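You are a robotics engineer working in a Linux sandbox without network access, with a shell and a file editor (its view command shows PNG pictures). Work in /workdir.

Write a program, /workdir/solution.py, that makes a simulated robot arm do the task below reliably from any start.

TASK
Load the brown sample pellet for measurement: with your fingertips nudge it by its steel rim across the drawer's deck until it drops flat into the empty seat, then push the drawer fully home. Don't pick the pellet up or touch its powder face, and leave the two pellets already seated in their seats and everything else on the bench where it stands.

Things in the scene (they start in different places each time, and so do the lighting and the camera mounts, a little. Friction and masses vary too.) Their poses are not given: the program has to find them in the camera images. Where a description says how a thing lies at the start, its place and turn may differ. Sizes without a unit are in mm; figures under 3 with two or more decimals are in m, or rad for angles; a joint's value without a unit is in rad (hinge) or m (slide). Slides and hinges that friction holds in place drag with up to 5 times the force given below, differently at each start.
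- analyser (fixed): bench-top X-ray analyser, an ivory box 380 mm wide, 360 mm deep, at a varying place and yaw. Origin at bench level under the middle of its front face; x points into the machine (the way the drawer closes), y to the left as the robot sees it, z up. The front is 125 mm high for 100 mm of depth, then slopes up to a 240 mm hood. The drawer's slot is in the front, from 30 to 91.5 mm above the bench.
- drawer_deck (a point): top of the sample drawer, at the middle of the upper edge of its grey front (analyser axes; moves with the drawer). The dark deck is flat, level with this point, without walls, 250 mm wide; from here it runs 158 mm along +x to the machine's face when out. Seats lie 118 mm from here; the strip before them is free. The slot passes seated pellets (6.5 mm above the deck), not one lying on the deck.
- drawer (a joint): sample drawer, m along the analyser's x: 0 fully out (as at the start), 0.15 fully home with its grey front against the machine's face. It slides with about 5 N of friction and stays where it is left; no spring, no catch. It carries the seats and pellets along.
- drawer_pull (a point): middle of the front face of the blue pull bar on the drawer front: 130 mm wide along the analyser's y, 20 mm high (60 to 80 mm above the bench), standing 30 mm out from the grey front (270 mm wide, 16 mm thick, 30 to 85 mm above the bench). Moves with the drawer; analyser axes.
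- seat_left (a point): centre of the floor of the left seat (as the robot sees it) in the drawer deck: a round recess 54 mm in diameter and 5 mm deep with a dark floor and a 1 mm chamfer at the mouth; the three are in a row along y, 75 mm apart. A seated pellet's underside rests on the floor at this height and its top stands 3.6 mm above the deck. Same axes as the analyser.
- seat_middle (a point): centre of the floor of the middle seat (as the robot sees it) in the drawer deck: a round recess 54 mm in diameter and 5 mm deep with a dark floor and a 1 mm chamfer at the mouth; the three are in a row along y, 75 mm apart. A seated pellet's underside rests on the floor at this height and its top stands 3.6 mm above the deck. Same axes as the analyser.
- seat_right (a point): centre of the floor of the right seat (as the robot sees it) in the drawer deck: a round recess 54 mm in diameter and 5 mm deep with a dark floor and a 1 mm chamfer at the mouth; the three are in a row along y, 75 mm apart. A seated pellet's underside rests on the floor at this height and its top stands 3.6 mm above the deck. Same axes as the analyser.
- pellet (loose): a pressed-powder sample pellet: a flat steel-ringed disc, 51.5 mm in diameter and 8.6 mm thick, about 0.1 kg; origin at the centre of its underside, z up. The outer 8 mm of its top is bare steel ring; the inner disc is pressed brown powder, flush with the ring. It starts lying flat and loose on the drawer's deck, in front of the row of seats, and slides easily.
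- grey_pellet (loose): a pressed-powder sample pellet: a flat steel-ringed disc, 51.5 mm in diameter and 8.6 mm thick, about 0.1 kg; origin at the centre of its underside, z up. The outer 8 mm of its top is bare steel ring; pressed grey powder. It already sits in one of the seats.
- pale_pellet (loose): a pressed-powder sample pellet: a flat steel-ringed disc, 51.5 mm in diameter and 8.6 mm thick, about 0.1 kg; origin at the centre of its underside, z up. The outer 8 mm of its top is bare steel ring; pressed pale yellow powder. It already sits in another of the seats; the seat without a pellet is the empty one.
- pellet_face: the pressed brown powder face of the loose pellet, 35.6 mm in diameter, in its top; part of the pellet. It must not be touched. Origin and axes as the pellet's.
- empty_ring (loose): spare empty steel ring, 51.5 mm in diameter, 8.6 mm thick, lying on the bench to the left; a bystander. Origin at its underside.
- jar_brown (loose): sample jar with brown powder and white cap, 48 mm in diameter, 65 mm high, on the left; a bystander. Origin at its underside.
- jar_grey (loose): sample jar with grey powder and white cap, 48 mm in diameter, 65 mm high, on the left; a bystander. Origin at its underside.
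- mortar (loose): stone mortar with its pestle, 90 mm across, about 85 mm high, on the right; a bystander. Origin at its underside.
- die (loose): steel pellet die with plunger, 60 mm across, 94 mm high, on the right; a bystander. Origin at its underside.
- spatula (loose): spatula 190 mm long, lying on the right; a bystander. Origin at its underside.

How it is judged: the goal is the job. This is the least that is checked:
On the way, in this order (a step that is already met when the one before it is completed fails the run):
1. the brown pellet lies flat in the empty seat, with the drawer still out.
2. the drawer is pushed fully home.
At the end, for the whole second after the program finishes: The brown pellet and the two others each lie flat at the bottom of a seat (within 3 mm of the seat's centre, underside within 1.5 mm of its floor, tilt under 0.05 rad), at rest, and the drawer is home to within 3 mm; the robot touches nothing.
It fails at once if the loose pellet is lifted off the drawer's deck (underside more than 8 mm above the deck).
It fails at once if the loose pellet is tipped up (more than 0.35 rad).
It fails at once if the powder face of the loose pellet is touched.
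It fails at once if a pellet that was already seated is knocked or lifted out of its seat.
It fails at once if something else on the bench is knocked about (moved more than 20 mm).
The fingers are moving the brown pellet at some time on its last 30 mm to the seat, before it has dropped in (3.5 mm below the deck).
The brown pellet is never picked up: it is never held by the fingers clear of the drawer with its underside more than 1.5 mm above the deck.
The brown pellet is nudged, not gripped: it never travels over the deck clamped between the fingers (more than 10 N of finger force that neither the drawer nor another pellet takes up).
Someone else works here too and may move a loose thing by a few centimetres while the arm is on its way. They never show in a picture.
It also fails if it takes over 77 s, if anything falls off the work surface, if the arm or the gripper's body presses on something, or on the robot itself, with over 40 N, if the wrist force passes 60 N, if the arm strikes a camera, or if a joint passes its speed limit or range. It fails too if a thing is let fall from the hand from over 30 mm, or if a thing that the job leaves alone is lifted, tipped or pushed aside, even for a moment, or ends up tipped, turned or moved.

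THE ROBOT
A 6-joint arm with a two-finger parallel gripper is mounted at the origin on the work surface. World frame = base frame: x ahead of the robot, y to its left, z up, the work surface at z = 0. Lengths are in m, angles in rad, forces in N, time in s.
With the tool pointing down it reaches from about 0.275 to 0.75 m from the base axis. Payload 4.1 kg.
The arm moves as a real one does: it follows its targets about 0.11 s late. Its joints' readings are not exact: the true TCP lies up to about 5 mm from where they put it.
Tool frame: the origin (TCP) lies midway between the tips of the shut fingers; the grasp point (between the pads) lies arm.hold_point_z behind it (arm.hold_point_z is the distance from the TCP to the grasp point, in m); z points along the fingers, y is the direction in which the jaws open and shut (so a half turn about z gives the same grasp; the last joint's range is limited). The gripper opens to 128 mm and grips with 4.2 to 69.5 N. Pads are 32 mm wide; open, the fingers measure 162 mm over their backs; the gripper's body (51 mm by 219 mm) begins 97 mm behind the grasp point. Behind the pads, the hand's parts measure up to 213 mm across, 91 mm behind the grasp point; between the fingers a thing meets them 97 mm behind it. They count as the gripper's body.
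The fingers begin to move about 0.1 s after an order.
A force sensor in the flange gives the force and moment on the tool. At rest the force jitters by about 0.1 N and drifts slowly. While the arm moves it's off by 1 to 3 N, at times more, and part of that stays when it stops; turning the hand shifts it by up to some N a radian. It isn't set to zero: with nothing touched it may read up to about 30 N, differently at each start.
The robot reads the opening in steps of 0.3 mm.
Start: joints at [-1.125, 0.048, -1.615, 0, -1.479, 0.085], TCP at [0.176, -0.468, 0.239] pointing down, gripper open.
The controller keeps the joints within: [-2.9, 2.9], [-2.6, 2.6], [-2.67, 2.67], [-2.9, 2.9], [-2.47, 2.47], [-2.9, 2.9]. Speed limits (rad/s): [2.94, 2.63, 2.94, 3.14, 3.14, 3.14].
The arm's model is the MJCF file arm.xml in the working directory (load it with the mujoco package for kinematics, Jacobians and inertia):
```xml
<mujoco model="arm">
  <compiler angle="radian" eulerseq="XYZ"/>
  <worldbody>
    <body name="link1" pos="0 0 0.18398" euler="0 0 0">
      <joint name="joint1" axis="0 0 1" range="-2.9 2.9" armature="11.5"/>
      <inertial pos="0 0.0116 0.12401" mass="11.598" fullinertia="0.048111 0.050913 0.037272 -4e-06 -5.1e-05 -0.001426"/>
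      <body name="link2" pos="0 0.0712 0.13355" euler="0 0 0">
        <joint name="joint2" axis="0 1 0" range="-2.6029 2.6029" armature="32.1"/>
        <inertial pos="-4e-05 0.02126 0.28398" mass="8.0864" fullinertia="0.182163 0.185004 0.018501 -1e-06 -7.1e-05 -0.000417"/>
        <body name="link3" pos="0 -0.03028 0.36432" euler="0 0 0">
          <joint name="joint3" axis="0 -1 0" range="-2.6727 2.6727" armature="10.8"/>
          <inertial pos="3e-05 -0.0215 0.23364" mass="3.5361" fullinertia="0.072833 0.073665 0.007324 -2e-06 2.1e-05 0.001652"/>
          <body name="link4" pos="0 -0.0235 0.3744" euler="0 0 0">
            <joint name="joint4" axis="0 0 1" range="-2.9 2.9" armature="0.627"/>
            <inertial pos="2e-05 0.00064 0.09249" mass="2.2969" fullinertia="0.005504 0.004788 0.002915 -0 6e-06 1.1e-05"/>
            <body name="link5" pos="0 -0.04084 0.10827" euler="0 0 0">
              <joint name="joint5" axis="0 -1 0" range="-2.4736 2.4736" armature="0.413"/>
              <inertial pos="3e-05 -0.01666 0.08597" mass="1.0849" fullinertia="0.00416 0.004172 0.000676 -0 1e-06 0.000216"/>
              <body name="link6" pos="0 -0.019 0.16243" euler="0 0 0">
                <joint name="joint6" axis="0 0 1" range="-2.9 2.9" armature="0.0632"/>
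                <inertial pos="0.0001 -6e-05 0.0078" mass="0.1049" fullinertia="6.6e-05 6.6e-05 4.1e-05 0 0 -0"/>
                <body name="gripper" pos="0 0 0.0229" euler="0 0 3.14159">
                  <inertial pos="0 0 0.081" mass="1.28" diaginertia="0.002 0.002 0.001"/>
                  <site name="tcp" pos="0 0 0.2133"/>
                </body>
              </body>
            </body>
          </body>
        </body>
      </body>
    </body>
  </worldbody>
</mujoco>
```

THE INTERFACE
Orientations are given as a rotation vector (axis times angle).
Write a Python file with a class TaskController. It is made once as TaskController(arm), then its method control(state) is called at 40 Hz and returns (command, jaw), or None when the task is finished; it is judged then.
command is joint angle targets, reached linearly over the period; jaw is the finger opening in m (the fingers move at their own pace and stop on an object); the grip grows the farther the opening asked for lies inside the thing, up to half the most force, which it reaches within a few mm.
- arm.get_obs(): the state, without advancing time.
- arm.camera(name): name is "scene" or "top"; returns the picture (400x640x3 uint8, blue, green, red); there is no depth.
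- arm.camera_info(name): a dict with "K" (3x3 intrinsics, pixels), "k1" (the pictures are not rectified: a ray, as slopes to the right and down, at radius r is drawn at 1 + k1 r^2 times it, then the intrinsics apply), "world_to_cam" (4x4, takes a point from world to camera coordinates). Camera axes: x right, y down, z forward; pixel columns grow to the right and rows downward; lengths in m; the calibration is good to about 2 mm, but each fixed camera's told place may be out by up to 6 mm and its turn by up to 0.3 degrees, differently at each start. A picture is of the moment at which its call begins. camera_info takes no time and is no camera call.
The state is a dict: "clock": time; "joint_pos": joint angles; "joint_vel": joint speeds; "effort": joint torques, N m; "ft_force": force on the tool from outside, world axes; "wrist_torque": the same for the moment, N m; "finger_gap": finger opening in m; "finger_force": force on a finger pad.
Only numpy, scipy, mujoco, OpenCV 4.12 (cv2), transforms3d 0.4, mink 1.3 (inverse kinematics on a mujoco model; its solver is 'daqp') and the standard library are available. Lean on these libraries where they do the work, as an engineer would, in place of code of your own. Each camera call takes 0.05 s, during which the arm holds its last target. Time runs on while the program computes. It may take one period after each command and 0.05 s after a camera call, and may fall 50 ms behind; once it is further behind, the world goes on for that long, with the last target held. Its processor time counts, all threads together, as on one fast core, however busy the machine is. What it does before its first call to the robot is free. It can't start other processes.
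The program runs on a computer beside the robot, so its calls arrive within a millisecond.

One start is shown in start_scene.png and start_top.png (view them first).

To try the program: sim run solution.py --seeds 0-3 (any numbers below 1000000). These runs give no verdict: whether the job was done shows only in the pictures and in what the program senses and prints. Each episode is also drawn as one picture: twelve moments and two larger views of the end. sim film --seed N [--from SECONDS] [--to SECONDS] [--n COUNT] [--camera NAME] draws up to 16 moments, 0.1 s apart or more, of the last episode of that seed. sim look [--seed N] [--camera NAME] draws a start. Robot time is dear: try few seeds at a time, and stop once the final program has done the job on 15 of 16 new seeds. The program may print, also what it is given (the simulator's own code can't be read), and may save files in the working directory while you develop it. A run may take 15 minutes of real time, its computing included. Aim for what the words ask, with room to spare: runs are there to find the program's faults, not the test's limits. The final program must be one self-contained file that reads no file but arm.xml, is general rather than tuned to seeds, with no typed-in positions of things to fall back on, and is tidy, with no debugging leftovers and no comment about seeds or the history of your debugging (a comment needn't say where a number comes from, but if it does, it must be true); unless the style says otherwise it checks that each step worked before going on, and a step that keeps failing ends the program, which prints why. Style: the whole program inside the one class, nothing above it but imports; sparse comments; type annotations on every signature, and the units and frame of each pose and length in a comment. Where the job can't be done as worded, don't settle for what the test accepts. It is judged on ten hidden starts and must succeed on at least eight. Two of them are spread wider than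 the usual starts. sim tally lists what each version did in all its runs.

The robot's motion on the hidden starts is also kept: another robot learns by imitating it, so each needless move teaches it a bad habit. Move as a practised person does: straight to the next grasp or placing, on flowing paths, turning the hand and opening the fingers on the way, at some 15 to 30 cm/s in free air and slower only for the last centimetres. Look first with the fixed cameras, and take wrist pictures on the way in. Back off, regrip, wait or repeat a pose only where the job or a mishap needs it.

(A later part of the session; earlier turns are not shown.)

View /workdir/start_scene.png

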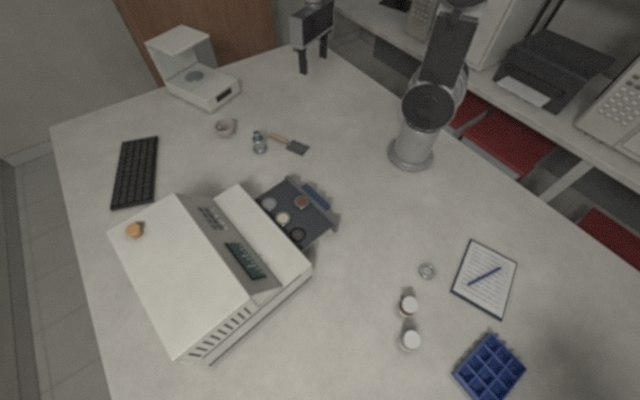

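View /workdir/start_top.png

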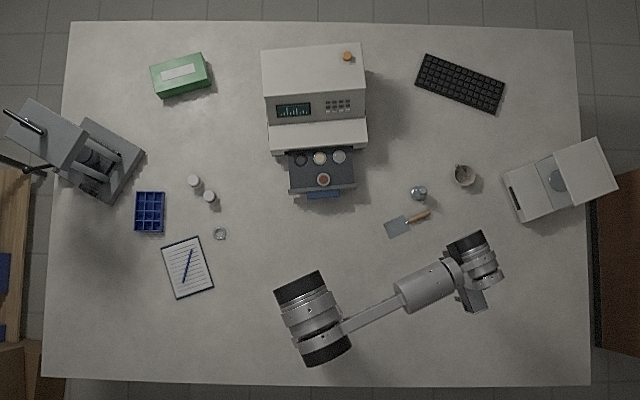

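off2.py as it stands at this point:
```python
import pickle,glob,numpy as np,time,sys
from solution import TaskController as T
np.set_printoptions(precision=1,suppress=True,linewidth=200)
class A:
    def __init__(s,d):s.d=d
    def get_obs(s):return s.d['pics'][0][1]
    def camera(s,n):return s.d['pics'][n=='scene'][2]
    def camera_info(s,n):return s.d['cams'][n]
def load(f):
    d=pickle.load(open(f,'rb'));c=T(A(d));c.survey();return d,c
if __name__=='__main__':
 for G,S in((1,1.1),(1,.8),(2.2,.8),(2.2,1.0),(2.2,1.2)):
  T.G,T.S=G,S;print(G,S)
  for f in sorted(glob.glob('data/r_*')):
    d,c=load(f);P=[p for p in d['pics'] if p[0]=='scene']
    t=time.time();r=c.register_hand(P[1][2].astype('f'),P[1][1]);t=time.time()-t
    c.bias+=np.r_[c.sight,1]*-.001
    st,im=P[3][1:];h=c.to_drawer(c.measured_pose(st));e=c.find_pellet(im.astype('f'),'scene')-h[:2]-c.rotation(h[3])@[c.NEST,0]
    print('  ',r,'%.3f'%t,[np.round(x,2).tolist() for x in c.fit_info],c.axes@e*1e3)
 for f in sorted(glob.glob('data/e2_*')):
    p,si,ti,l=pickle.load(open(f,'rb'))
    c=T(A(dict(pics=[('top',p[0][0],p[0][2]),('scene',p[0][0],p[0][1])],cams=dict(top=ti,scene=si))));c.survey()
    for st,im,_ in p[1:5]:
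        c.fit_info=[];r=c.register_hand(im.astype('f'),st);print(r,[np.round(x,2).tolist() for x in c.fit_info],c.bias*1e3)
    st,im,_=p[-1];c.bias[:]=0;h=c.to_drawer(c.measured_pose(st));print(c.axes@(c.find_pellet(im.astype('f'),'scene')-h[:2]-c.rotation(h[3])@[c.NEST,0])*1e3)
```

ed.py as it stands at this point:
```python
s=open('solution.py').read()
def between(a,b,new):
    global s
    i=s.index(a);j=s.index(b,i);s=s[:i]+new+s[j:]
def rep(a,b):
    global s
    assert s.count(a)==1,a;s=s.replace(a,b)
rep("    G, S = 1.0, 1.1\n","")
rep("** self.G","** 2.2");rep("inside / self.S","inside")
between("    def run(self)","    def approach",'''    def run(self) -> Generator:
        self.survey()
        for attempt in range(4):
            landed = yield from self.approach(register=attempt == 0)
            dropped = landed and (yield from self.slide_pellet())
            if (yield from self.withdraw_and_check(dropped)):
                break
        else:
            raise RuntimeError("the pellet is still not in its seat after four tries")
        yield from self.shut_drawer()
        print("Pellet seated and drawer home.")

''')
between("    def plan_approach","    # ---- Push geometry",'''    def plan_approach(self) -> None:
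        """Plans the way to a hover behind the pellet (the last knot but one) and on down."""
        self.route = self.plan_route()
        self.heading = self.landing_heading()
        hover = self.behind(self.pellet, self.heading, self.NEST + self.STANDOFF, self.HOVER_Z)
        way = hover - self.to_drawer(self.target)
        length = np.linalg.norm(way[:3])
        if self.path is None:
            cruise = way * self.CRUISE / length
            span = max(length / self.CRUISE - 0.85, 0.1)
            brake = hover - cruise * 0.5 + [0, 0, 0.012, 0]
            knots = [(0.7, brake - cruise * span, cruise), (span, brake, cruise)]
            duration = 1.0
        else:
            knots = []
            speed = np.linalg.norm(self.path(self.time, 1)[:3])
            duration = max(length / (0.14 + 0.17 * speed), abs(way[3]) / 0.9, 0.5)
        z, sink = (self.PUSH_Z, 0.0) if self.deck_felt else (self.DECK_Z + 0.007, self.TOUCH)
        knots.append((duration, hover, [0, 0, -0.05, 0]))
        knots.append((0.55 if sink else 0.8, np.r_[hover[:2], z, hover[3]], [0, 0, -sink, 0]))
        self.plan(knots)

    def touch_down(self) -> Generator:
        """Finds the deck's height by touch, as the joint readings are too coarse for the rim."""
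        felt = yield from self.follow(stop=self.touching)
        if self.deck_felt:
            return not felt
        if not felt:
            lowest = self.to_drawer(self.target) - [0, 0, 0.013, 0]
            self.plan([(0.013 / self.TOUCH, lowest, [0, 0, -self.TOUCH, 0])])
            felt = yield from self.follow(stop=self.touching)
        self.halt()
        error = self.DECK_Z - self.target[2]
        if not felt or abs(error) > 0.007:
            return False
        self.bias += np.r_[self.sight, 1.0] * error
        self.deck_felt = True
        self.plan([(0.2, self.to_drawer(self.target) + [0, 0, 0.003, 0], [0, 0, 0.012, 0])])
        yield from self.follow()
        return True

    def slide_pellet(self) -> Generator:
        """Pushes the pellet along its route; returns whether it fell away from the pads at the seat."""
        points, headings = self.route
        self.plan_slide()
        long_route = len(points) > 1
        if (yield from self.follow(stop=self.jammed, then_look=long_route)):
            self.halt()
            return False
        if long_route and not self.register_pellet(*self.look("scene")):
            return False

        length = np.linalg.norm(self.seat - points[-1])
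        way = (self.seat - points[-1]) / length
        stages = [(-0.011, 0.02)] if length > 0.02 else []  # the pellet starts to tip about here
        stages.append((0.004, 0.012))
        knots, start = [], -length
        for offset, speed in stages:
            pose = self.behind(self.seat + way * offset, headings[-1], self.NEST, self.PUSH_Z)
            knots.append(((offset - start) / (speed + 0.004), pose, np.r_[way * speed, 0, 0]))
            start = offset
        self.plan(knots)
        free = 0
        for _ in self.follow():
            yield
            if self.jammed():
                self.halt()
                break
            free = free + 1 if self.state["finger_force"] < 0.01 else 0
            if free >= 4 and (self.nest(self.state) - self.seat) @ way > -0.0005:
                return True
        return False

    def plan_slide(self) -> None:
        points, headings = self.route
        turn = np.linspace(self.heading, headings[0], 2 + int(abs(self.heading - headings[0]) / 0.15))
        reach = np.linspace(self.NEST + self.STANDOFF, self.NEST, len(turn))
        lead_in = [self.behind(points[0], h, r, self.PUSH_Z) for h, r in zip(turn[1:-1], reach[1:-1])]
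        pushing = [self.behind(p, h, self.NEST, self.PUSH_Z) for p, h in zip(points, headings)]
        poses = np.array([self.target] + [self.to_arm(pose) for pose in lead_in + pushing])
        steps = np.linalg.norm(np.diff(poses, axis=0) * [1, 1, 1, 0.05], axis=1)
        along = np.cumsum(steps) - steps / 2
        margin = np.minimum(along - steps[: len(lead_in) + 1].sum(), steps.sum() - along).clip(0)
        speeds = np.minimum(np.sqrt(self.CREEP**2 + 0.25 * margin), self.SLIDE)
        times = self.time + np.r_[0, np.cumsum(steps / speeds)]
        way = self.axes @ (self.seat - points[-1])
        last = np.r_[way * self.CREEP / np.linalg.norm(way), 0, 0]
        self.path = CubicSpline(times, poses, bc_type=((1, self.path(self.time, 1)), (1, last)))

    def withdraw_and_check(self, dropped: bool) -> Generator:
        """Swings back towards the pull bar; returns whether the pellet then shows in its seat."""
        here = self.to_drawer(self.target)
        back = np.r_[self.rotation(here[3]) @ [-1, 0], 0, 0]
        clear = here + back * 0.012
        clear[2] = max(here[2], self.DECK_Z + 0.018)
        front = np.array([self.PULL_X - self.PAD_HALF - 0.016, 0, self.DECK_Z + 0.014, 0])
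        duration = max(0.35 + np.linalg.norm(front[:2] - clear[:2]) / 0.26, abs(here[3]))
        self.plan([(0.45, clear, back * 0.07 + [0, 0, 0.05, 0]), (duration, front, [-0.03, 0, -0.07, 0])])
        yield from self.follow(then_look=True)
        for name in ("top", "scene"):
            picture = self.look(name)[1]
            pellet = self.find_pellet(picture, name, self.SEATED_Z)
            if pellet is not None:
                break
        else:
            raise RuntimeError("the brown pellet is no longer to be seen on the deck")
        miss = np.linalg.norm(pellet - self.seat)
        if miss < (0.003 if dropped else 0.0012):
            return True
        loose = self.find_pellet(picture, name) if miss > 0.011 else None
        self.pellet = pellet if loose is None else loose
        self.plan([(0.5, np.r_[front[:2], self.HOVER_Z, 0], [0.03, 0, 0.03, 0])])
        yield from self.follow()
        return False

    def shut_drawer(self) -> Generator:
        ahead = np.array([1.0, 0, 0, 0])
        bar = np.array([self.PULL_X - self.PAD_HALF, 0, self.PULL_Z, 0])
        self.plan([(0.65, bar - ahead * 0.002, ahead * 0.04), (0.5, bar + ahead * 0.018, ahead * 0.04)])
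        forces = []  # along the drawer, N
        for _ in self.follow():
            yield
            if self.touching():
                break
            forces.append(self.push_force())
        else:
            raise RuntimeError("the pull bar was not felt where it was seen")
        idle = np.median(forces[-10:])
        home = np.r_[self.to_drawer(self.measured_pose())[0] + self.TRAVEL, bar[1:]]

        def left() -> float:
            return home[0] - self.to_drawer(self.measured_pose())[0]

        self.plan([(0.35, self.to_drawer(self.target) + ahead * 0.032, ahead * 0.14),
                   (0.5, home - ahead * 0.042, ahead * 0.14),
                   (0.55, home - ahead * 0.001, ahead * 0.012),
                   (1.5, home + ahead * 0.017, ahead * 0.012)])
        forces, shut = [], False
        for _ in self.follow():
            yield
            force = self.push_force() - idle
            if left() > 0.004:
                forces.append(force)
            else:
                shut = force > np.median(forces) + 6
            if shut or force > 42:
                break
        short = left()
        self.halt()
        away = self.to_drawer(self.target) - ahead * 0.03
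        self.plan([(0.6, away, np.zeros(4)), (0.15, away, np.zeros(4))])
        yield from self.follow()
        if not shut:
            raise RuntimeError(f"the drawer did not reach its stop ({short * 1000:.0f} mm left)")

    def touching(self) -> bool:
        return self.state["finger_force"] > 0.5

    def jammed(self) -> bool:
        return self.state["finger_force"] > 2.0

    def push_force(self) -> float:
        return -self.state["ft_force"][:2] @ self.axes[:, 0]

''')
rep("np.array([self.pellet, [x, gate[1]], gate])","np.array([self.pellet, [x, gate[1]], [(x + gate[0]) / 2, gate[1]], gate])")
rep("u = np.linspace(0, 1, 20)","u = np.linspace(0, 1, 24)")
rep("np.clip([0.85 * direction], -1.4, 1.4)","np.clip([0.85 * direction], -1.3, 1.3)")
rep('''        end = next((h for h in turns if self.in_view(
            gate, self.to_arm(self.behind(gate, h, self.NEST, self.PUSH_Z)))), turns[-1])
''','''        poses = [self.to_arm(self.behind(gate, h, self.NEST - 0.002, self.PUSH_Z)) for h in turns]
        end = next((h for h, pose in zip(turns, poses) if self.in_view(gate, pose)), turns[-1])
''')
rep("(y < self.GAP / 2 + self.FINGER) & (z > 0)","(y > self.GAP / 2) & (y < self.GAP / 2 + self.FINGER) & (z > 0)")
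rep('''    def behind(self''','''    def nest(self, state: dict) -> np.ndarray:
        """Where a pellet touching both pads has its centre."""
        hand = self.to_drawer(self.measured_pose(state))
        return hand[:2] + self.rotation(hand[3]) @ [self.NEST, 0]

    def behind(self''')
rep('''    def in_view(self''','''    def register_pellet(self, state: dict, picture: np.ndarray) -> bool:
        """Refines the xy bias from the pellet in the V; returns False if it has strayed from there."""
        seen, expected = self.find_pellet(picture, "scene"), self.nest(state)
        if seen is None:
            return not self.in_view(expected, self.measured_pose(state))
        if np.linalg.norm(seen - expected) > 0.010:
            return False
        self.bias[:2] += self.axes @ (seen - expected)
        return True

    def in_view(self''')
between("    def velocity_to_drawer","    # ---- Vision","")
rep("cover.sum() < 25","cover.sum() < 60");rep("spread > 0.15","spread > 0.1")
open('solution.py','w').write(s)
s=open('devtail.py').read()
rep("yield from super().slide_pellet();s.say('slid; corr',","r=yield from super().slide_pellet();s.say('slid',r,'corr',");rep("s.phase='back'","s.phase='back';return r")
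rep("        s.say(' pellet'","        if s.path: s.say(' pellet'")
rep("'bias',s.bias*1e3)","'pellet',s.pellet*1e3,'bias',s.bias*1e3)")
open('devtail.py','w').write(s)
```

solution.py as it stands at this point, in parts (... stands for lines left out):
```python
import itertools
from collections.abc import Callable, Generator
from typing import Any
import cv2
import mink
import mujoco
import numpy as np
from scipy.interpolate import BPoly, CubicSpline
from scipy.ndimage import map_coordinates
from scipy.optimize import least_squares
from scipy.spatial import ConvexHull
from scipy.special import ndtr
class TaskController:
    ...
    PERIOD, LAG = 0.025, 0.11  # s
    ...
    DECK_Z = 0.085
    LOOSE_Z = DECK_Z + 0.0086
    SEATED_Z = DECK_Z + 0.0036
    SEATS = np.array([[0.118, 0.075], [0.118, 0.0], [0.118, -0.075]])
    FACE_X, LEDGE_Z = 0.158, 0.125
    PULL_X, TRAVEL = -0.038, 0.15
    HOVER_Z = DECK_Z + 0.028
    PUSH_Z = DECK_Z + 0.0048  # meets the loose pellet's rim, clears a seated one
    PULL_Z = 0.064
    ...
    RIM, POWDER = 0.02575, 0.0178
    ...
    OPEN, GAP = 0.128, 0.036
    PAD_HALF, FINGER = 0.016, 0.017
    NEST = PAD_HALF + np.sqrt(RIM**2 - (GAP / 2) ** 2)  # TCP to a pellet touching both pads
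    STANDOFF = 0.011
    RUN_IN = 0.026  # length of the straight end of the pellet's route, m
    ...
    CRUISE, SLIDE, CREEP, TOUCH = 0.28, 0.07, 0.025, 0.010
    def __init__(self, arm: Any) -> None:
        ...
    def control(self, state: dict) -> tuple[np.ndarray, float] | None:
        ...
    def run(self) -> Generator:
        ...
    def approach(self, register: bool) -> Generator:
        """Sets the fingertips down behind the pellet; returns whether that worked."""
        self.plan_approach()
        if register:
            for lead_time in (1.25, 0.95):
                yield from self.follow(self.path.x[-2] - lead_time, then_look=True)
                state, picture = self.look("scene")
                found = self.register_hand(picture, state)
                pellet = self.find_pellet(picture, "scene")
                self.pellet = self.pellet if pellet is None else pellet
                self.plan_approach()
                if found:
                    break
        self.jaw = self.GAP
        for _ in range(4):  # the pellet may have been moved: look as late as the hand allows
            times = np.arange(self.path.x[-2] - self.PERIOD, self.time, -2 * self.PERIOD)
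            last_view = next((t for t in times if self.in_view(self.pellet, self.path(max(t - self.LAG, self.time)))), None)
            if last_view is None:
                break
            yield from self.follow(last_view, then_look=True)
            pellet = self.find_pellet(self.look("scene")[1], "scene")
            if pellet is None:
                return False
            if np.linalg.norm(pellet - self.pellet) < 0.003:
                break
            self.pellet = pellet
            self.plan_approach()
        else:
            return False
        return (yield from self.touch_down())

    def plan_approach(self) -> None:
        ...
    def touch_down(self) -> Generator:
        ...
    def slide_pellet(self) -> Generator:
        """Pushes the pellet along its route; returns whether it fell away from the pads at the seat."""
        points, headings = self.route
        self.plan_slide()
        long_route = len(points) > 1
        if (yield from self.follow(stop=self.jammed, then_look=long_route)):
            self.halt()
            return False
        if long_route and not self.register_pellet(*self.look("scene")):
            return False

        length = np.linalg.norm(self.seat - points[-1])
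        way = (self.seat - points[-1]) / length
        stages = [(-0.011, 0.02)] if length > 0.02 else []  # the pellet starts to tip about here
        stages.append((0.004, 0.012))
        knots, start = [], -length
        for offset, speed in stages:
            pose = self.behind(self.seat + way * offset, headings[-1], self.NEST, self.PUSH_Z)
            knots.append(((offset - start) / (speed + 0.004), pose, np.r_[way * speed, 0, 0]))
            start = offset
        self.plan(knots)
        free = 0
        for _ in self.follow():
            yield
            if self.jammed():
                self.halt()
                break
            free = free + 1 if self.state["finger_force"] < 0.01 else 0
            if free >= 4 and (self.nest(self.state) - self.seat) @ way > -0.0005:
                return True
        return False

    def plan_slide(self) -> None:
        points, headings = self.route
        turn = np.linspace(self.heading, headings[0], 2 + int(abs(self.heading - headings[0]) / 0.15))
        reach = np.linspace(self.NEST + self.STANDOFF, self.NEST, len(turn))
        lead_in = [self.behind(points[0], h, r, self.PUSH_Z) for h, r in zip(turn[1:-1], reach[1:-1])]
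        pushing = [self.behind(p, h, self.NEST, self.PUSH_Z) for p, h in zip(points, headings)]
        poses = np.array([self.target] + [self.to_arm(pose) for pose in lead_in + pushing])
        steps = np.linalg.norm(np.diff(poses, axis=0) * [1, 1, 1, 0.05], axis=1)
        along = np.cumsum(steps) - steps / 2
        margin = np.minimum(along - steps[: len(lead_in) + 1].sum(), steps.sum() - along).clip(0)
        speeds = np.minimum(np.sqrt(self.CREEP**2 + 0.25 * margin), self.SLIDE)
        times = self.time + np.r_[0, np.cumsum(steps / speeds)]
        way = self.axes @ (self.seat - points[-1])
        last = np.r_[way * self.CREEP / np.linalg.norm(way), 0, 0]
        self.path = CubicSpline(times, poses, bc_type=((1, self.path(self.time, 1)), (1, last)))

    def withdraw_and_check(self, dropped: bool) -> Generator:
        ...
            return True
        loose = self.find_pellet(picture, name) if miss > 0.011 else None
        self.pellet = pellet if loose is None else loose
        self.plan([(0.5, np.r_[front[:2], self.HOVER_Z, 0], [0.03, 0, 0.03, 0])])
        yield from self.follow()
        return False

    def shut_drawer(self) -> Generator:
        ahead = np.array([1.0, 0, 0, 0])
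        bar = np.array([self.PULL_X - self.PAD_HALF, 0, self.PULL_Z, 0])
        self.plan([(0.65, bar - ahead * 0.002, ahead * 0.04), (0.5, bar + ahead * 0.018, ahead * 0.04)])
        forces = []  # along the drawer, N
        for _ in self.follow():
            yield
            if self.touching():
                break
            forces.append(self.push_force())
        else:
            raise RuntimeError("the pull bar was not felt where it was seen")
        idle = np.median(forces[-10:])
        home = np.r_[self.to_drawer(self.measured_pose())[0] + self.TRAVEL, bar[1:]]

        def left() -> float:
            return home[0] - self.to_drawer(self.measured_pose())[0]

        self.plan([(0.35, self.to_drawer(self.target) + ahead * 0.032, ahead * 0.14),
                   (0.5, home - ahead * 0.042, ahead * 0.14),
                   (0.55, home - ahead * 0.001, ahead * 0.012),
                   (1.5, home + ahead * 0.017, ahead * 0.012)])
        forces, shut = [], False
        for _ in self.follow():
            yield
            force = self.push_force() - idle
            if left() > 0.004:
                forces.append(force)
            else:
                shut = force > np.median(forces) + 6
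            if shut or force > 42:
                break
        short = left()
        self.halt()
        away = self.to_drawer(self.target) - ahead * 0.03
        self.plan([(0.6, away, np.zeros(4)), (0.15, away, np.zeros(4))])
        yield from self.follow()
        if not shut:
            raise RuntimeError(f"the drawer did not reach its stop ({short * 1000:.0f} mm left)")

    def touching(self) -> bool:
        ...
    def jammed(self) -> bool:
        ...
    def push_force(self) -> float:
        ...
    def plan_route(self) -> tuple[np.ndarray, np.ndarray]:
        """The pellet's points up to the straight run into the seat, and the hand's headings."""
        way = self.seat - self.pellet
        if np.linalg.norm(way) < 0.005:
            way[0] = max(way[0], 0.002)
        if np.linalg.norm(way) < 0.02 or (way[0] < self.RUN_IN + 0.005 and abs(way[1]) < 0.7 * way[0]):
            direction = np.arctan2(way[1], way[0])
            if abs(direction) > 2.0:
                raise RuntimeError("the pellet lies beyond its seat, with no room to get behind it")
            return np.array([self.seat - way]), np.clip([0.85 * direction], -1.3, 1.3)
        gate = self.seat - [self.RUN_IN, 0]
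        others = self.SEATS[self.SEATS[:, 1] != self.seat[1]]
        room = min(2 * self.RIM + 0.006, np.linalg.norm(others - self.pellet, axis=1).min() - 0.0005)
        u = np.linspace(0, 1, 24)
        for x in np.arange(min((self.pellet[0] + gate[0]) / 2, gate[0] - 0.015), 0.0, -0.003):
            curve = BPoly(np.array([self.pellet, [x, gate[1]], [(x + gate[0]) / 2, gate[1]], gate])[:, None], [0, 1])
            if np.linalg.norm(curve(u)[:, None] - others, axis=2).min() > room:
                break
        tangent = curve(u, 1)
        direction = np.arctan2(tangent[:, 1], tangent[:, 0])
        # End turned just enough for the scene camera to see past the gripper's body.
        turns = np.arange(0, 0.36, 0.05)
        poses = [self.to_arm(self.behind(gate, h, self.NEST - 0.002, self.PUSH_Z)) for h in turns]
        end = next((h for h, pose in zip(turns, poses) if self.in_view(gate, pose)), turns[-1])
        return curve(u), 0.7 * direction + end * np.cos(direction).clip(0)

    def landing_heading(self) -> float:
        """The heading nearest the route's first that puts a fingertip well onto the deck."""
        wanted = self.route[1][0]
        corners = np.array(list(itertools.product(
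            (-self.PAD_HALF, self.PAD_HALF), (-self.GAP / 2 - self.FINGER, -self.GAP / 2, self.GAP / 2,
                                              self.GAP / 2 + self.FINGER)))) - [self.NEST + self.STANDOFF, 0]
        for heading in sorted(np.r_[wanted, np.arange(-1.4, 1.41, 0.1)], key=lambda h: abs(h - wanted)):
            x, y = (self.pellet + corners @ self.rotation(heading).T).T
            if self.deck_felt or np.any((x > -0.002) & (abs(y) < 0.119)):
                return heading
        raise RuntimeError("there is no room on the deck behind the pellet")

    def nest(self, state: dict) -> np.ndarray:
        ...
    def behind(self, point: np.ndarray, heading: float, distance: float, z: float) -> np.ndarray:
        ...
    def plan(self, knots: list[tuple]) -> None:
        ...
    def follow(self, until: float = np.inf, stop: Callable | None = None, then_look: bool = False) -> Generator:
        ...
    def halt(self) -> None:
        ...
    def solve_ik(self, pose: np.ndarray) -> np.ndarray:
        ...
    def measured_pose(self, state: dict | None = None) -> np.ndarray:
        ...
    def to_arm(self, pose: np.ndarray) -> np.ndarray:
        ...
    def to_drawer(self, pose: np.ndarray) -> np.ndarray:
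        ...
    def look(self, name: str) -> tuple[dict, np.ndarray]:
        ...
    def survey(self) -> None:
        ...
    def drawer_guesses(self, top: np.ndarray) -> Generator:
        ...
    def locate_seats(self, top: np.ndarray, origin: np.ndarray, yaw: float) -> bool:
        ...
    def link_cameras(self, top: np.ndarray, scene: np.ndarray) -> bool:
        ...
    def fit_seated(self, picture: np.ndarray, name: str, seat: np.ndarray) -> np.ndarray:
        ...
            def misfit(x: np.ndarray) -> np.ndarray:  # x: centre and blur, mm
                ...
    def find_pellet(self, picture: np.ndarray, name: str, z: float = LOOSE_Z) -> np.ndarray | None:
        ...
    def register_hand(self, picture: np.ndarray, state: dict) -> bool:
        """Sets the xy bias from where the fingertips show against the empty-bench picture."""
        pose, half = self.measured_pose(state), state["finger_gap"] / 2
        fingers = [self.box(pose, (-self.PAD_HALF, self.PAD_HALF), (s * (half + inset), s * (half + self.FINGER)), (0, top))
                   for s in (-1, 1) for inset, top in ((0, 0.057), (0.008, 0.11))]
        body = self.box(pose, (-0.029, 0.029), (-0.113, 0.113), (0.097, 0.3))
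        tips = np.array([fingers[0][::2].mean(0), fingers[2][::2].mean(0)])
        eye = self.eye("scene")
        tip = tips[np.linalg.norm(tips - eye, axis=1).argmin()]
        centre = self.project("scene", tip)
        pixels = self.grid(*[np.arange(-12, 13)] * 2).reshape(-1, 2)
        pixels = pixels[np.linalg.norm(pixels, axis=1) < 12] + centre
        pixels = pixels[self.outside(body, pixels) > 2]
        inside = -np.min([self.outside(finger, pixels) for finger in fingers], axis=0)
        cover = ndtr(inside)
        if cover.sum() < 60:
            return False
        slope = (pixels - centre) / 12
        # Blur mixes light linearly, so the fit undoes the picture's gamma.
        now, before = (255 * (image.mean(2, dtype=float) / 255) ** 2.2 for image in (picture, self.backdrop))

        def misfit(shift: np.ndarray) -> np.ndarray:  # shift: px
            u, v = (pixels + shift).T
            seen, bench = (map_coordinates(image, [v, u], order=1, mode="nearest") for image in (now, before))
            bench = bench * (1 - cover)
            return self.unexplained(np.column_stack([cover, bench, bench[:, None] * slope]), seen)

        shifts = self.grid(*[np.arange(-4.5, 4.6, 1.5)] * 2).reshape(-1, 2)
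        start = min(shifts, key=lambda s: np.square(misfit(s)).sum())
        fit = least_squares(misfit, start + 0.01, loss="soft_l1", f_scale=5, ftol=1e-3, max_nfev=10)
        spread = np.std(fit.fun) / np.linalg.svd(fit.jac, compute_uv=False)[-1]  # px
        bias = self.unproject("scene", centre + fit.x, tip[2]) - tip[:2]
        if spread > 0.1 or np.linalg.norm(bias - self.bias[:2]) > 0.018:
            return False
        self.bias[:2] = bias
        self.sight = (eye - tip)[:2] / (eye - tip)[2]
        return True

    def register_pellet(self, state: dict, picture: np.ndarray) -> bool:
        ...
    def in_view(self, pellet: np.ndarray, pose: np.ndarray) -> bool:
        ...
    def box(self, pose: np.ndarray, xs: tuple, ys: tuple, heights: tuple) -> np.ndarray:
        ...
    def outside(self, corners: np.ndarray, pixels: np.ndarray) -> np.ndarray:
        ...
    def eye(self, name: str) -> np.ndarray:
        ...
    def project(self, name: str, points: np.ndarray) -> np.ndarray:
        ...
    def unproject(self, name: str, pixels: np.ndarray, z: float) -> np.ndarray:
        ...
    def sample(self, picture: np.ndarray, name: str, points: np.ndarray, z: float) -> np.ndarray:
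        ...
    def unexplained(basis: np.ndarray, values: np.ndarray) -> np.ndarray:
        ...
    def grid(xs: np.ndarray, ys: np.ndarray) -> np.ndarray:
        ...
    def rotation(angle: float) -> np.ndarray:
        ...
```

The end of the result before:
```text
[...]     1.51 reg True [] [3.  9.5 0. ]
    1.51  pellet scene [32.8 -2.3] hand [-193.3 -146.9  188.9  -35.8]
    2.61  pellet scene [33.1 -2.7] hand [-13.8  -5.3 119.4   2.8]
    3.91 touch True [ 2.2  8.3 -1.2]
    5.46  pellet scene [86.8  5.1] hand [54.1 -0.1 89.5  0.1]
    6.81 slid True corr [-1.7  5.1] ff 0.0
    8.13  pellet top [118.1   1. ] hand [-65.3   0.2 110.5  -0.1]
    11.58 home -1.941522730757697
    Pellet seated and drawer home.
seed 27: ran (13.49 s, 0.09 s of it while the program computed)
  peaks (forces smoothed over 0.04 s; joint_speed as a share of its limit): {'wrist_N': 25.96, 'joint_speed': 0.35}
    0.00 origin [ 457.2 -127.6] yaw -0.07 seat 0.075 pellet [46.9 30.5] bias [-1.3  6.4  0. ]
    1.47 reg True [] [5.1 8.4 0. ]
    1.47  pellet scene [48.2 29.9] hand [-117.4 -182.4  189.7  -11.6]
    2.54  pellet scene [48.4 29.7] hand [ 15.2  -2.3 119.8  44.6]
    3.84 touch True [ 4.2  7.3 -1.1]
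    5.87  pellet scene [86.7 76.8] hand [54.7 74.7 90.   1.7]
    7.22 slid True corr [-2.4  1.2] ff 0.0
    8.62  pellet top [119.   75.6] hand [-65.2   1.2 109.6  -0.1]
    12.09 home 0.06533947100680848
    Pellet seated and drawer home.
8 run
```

```bash
cd /workdir; cat > off6.py <<'E'
from off2 import *
d,c=load(sorted(glob.glob('data/r_*'))[3])
F=np.array([(x,s*y) for x in np.linspace(-.016,.016,9) for y in (.018,.026,.035) for s in(-1,1)])
for e in (0,1):
  c.seat=c.SEATS[e];c.seated=np.delete(c.SEATS,e,0);print('seat',e,'pelletclr/landclr/routeclr/maxdev/turn')
  for x in(.015,.03,.055,.062,.067,.075,.085):
    row=[]
    for y in(-.105,-.075,-.04,-.01,.02,.04,.075,.105):
        c.pellet=np.array([x,y])
        if np.linalg.norm(c.seated-c.pellet,axis=1).min()<.0516: row.append(' '*19);continue
        try: c.route=P,H=c.plan_route();h=c.landing_heading()
        except RuntimeError as r: row.append('%19s'%str(r)[:18]);continue
        def clr(p,h,r): b=c.behind(p,h,r,0);return (np.linalg.norm((b[:2]+F@c.rotation(h).T)[:,None]-c.seated,axis=2).min()-c.RIM)*1e3
        Q=np.vstack([P,c.seat]);D=np.diff(Q,axis=0);dev=np.abs(np.arctan2(D[:,1],D[:,0])-H).max()*57.3
        row.append('%3d/%3d/%3d/%3d/%3d'%(np.linalg.norm(P[:,None]-c.seated,axis=2).min()*1e3-51.5,clr(P[0],h,c.NEST+c.STANDOFF),min(clr(p,k,c.NEST) for p,k in zip(P,H)),dev,(h-H[0])*57.3))
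    print('%3d'%(x*1e3),' | '.join(row))
E
python off6.py
```

```text
seat 0 pelletclr/landclr/routeclr/maxdev/turn
 15  21/ 91/ 23/ 23/-77 |  25/ 77/ 26/ 22/  0 |  27/ 69/ 30/ 21/  0 |  27/ 74/ 34/ 19/  0 |  27/ 81/ 34/ 15/  0 |  27/ 85/ 34/ 12/  0 |  27/127/ 34/  0/-22 |  27/105/ 34/ 10/ 49
 30  13/ 94/ 15/ 23/-50 |  16/ 62/ 17/ 23/  0 |  20/ 53/ 21/ 22/  0 |  26/ 57/ 27/ 20/  0 |  27/ 64/ 34/ 17/  0 |  27/ 67/ 34/ 13/  0 |  27/ 98/ 34/  0/  0 |  27/115/ 34/ 12/ 25
 55   6/ 59/  9/ 26/  0 |   6/ 37/  8/ 25/  0 |   7/ 22/  9/ 25/  0 |   7/ 29/  9/ 23/  0 |  14/ 34/ 15/ 21/  0 |  23/ 34/ 22/ 18/  0 |  27/ 74/ 34/  0/  0 |  27/120/ 34/ 16/  0
 62   6/ 54/  9/ 27/  0 |   4/ 29/  8/ 27/  0 |   6/ 10/  5/ 27/  0 |   5/ 16/  9/ 27/  0 |   7/ 26/  8/ 22/  0 |  17/ 25/ 15/ 19/  0 |  27/ 68/ 34/  0/  0 |  27/117/ 34/ 18/  0
 67   6/ 53/ 11/ 31/-10 |                     |   6/  1/ -1/ 30/  0 |   0/ 12/  4/ 27/  0 |   3/ 19/  4/ 23/  0 |  13/ 16/  9/ 21/  0 |  27/ 64/ 34/  0/  0 |  27/116/ 34/ 20/  0
 75   0/ 49/  6/ 32/-14 |                     |   3/-11/-11/ 33/  0 |                     |                     |   7/  1/ -3/ 25/  0 |  27/ 56/ 34/  0/  0 |  27/116/ 34/ 25/  0
 85                     |                     |                     |                     |                     |   0/-16/-16/ 30/  0 |  27/ -7/  3/306/  0 |  27/112/ 34/ 30/ 10
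seat 1 pelletclr/landclr/routeclr/maxdev/turn
 15  27/ 91/ 32/ 20/-71 |  27/ 84/ 34/ 18/  0 |  27/ 83/ 34/ 13/  0 |  27/ 92/ 34/  4/ 12 |  27/ 94/ 34/  7/  0 |  27/ 83/ 34/ 13/  0 |  27/ 84/ 34/ 18/  0 |  27/ 91/ 32/ 20/ 71
 30  22/ 94/ 23/ 21/-45 |  27/ 68/ 29/ 19/  0 |  27/ 65/ 34/ 15/  0 |  27/ 86/ 34/  4/  0 |  27/ 76/ 34/  9/  0 |  27/ 65/ 34/ 15/  0 |  27/ 68/ 29/ 19/  0 |  22/ 94/ 23/ 21/ 45
 55   6/ 62/  8/ 24/  0 |   9/ 43/ 10/ 22/  0 |  20/ 33/ 20/ 19/  0 |  27/ 56/ 34/  7/  0 |  27/ 43/ 32/ 13/  0 |  20/ 33/ 20/ 19/  0 |   9/ 43/ 10/ 22/  0 |   6/ 62/  8/ 24/  0
 62   6/ 53/ 10/ 27/  0 |   4/ 34/  6/ 24/  0 |  14/ 24/ 13/ 20/  0 |  27/ 46/ 34/  9/  0 |  26/ 33/ 25/ 15/  0 |  14/ 24/ 13/ 20/  0 |   4/ 34/  6/ 24/  0 |   6/ 53/ 10/ 27/  0
 67   6/ 53/ 13/ 31/-12 |                     |  10/ 15/  7/ 22/  0 |  27/ 35/ 28/ 12/  0 |  23/ 22/ 17/ 18/  0 |  10/ 15/  7/ 22/  0 |                     |   6/ 53/ 13/ 31/ 12
 75   0/ 49/  8/ 34/-18 |                     |   3/  1/ -4/ 25/  0 |  26/ 11/ 11/ 21/  0 |  18/  4/  4/ 24/  0 |   3/  1/ -4/ 25/  0 |                     |   0/ 49/  8/ 34/ 18
 85                     |                     |                     |  21/-21/-10/ 37/  0 |  12/-17/-17/ 32/  0 |                     |                     |
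```

```bash
cd /workdir; cat > ed5.py <<'E'
exec(open('ed.py').read().split('rep("    G, S')[0])
between("        if np.linalg.norm(way) < 0.02 or","        gate = self.seat",'''        length = np.linalg.norm(way)
        if length < 0.02 or (way[0] < self.RUN_IN + 0.016 and abs(way[1]) < 0.7 * way[0]):
            direction = np.arctan2(way[1], way[0])
            if abs(direction) > 2.0:
                raise RuntimeError("the pellet lies beyond its seat, with no room to get behind it")
            to_go = np.linspace(length, 0.018, 5) if length > 0.028 else np.array([length])
            heading = np.clip(0.85 * direction, -1.3, 1.3)
            return self.seat - np.outer(to_go, way / length), np.full(len(to_go), heading)
''')
rep("if length > 0.02 else []","if length > 0.016 else []")
between('''        """The heading nearest''',"    def nest(",'''        """The heading nearest the route's first that sets a fingertip well onto bare deck."""
        wanted = self.route[1][0]
        if self.deck_felt:
            return wanted
        sides = np.outer([-1, 1], [self.GAP / 2, self.GAP / 2 + self.FINGER]).ravel()
        tips = self.grid(np.linspace(-1, 1, 5) * self.PAD_HALF - self.NEST - self.STANDOFF, sides).reshape(-1, 2)
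        for heading in sorted(np.r_[wanted, np.arange(-1.4, 1.41, 0.1)], key=lambda h: abs(h - wanted)):
            points = self.pellet + tips @ self.rotation(heading).T
            supported = np.any((points[:, 0] > -0.002) & (abs(points[:, 1]) < 0.119))
            if supported and np.linalg.norm(points[:, None] - self.seated, axis=2).min() > self.RIM + 0.006:
                return heading
        raise RuntimeError("there is no room on the deck behind the pellet")

''')
rep("""            last_view = next((t for t in times if self.in_view(self.pellet, self.path(max(t - self.LAG, self.time)))), None)
""","""            poses = self.path(np.maximum(times - self.LAG, self.time))
            last_view = next((t for t, pose in zip(times, poses) if self.in_view(self.pellet, pose)), None)
""")
rep("""            curve = BPoly(np.array([self.pellet, [x, gate[1]], [(x + gate[0]) / 2, gate[1]], gate])[:, None], [0, 1])
""","""            controls = np.array([self.pellet, [x, gate[1]], [(x + gate[0]) / 2, gate[1]], gate])
            curve = BPoly(controls[:, None], [0, 1])
""")
between("        fingers = [self.box(","        body = self.box",'''        width = (-self.PAD_HALF, self.PAD_HALF)
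        fingers = [self.box(pose, width, (side * (half + inset), side * (half + self.FINGER)), (0, top))
                   for side in (-1, 1) for inset, top in ((0, 0.057), (0.008, 0.11))]  # pad, then shank
''')
rep("        others = self.SEATS[self.SEATS[:, 1] != self.seat[1]]\n","")
s=s.replace("(others - self.pellet","(self.seated - self.pellet").replace("[:, None] - others","[:, None] - self.seated")
rep("""    def plan_slide(self) -> None:
""","""    def plan_slide(self) -> None:
        \"\"\"Plans closing in on the pellet and pushing it along the route, slowly at both ends.\"\"\"
""")
rep("""        short = left()
""","""        short = left()  # m
""")
rep("""    def shut_drawer(self) -> Generator:
""","""    def shut_drawer(self) -> Generator:
        \"\"\"Pushes the bar until the stop is felt a full travel from first contact (drawer frame).\"\"\"
""")
open('solution.py','w').write(s)
E
python ed5.py; awk 'length>115{print FNR": "length}' solution.py; python off6.py | grep -e '^ [678]' -e seat
cat >> fault.py <<'E'
    def plan_route(s):
        P,H=super().plan_route()
        if s.mode=='short' and not s.deck_felt: k=P[:,0]<.083;return P[k],H[k]
        return P,H
    def register_pellet(s,st,p):
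        r=super().register_pellet(st,p)
        if s.mode=='short' and s.n<1: s.n+=1;s.bias=s.b0;return False
        return r
    def slide_pellet(s):
        s.b0=s.bias.copy();return (yield from super().slide_pellet())
E
for m in moved short; do (cat solution.py devtail.py; echo "MODE='$m'"; cat fault.py) > f_$m.py; sim run f_$m.py --seeds 3| grep -v -e printed; done
```

```text
seat 0 pelletclr/landclr/routeclr/maxdev/turn
 62   6/ 54/  9/ 27/  0 |   4/ 29/  8/ 27/  0 |   6/ 10/  5/ 27/  0 |   5/ 16/  9/ 27/  0 |   7/ 26/  8/ 22/  0 |  17/ 25/ 15/ 19/  0 |  27/ 68/ 34/  0/  0 |  27/117/ 34/ 18/  0
 67   6/ 53/ 11/ 31/-10 |                     |   6/  8/ -1/ 30/ -8 |   0/ 12/  4/ 27/  0 |   3/ 19/  4/ 23/  0 |  13/ 16/  9/ 21/  0 |  27/ 64/ 34/  0/  0 |  27/116/ 34/ 20/  0
 75   0/ 49/  6/ 32/-14 |                     |   3/  9/-11/ 33/-27 |                     |                     |   7/  8/ -3/ 25/ -9 |  27/ 56/ 34/  0/  0 |  27/116/ 34/ 25/  0
 85                     |                     |                     |                     |                     |   0/  7/-16/ 30/-31 |  25/ 48/ 28/  0/  0 |  27/112/ 34/ 30/ 10
seat 1 pelletclr/landclr/routeclr/maxdev/turn
 62   6/ 53/ 10/ 27/  0 |   4/ 34/  6/ 24/  0 |  14/ 24/ 13/ 20/  0 |  27/ 46/ 34/  9/  0 |  26/ 33/ 25/ 15/  0 |  14/ 24/ 13/ 20/  0 |   4/ 34/  6/ 24/  0 |   6/ 53/ 10/ 27/  0
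 67   6/ 53/ 13/ 31/-12 |                     |  10/ 15/  7/ 22/  0 |  27/ 35/ 28/ 12/  0 |  23/ 22/ 17/ 18/  0 |  10/ 15/  7/ 22/  0 |                     |   6/ 53/ 13/ 31/ 12
 75   0/ 49/  8/ 34/-18 |                     |   3/  9/ -4/ 25/ -9 |  26/ 11/ 11/ 21/  0 |  18/  9/  4/ 24/  7 |   3/  9/ -4/ 25/  9 |                     |   0/ 49/  8/ 34/ 18
 85                     |                     |                     |  20/ 32/ 15/  2/  0 |  12/ 19/  5/  4/  0 |                     |                     |                    
seed 3: ran (14.02 s, 0.07 s of it while the program computed)
  peaks (forces smoothed over 0.04 s; joint_speed as a share of its limit): {'wrist_N': 23.21, 'joint_speed': 0.35}
    0.00 origin [482.3 -47.4] yaw 0.03 seat -0.075 pellet [ 52.1 -38.5] bias [0.3 4.1 0. ]
    1.84 reg True [] [0.8 1.6 0. ]
    1.84  pellet scene [ 51.8 -38.8] hand [-113.6 -152.1  178.1  -60.6]
    2.59  pellet scene [ 53.5 -38.2] hand [  5.5   3.6 136.5 -54.4]
    4.57 touch True [ 0.1  0.7 -1.1]
    6.39  pellet scene [ 88.8 -70.8] hand [ 54.8 -74.6  89.9  -1.8]
    7.74 slid True corr [-0.4  4.9] ff 0.0
    9.14  pellet top [117.5 -75.3] hand [-65.6  -1.3 109.9   0.1]
    12.62 home -1.1917031371659448
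    Pellet seated and drawer home.
seed 3 drawn, picture: /workdir/pics/film_49_3.png
1 run
seed 3: ran (17.42 s, 0.07 s of it while the program computed)
  peaks (forces smoothed over 0.04 s; joint_speed as a share of its limit): {'wrist_N': 22.66, 'joint_speed': 0.29}
    0.00 origin [482.3 -47.4] yaw 0.03 seat -0.075 pellet [ 52.1 -38.5] bias [0.3 4.1 0. ]
    1.70 reg True [] [1.5 3.1 0. ]
    1.70  pellet scene [ 51.8 -38.9] hand [-131.7 -189.2  182.6  -55.4]
    2.50  pellet scene [ 52.  -38.9] hand [ -2.2 -30.6 135.3 -44.2]
    4.25 touch True [ 0.8  2.1 -1.1]
    5.83  pellet scene [ 79.9 -69.9] hand [ 48.  -65.3  89.8 -14.8]
    5.83 slid False corr [0. 0.] ff 0.12
    7.12  pellet top [ 88.2 -70.8] hand [-65.6  -1.1 109.1  -0.3]
    7.12  pellet top [ 87.3 -70.4] hand [-65.6  -1.1 109.1  -0.3]
    8.50  pellet scene [ 86.5 -70.3] hand [ 40.4 -64.  116.3  -7. ]
    9.35 touch True [ 0.8  2.1 -1.1]
    10.12  pellet scene [ 94.9 -68.1] hand [ 62.  -67.5  89.8  -7.2]
    11.15 slid True corr [-1.2  3.7] ff 0.0
    12.55  pellet top [117.6 -75. ] hand [-66.   -0.9 109.4  -0.1]
    16.02 home -1.3539358382512603
    Pellet seated and drawer home.
seed 3 drawn, picture: /workdir/pics/film_50_3.png
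1 run
```

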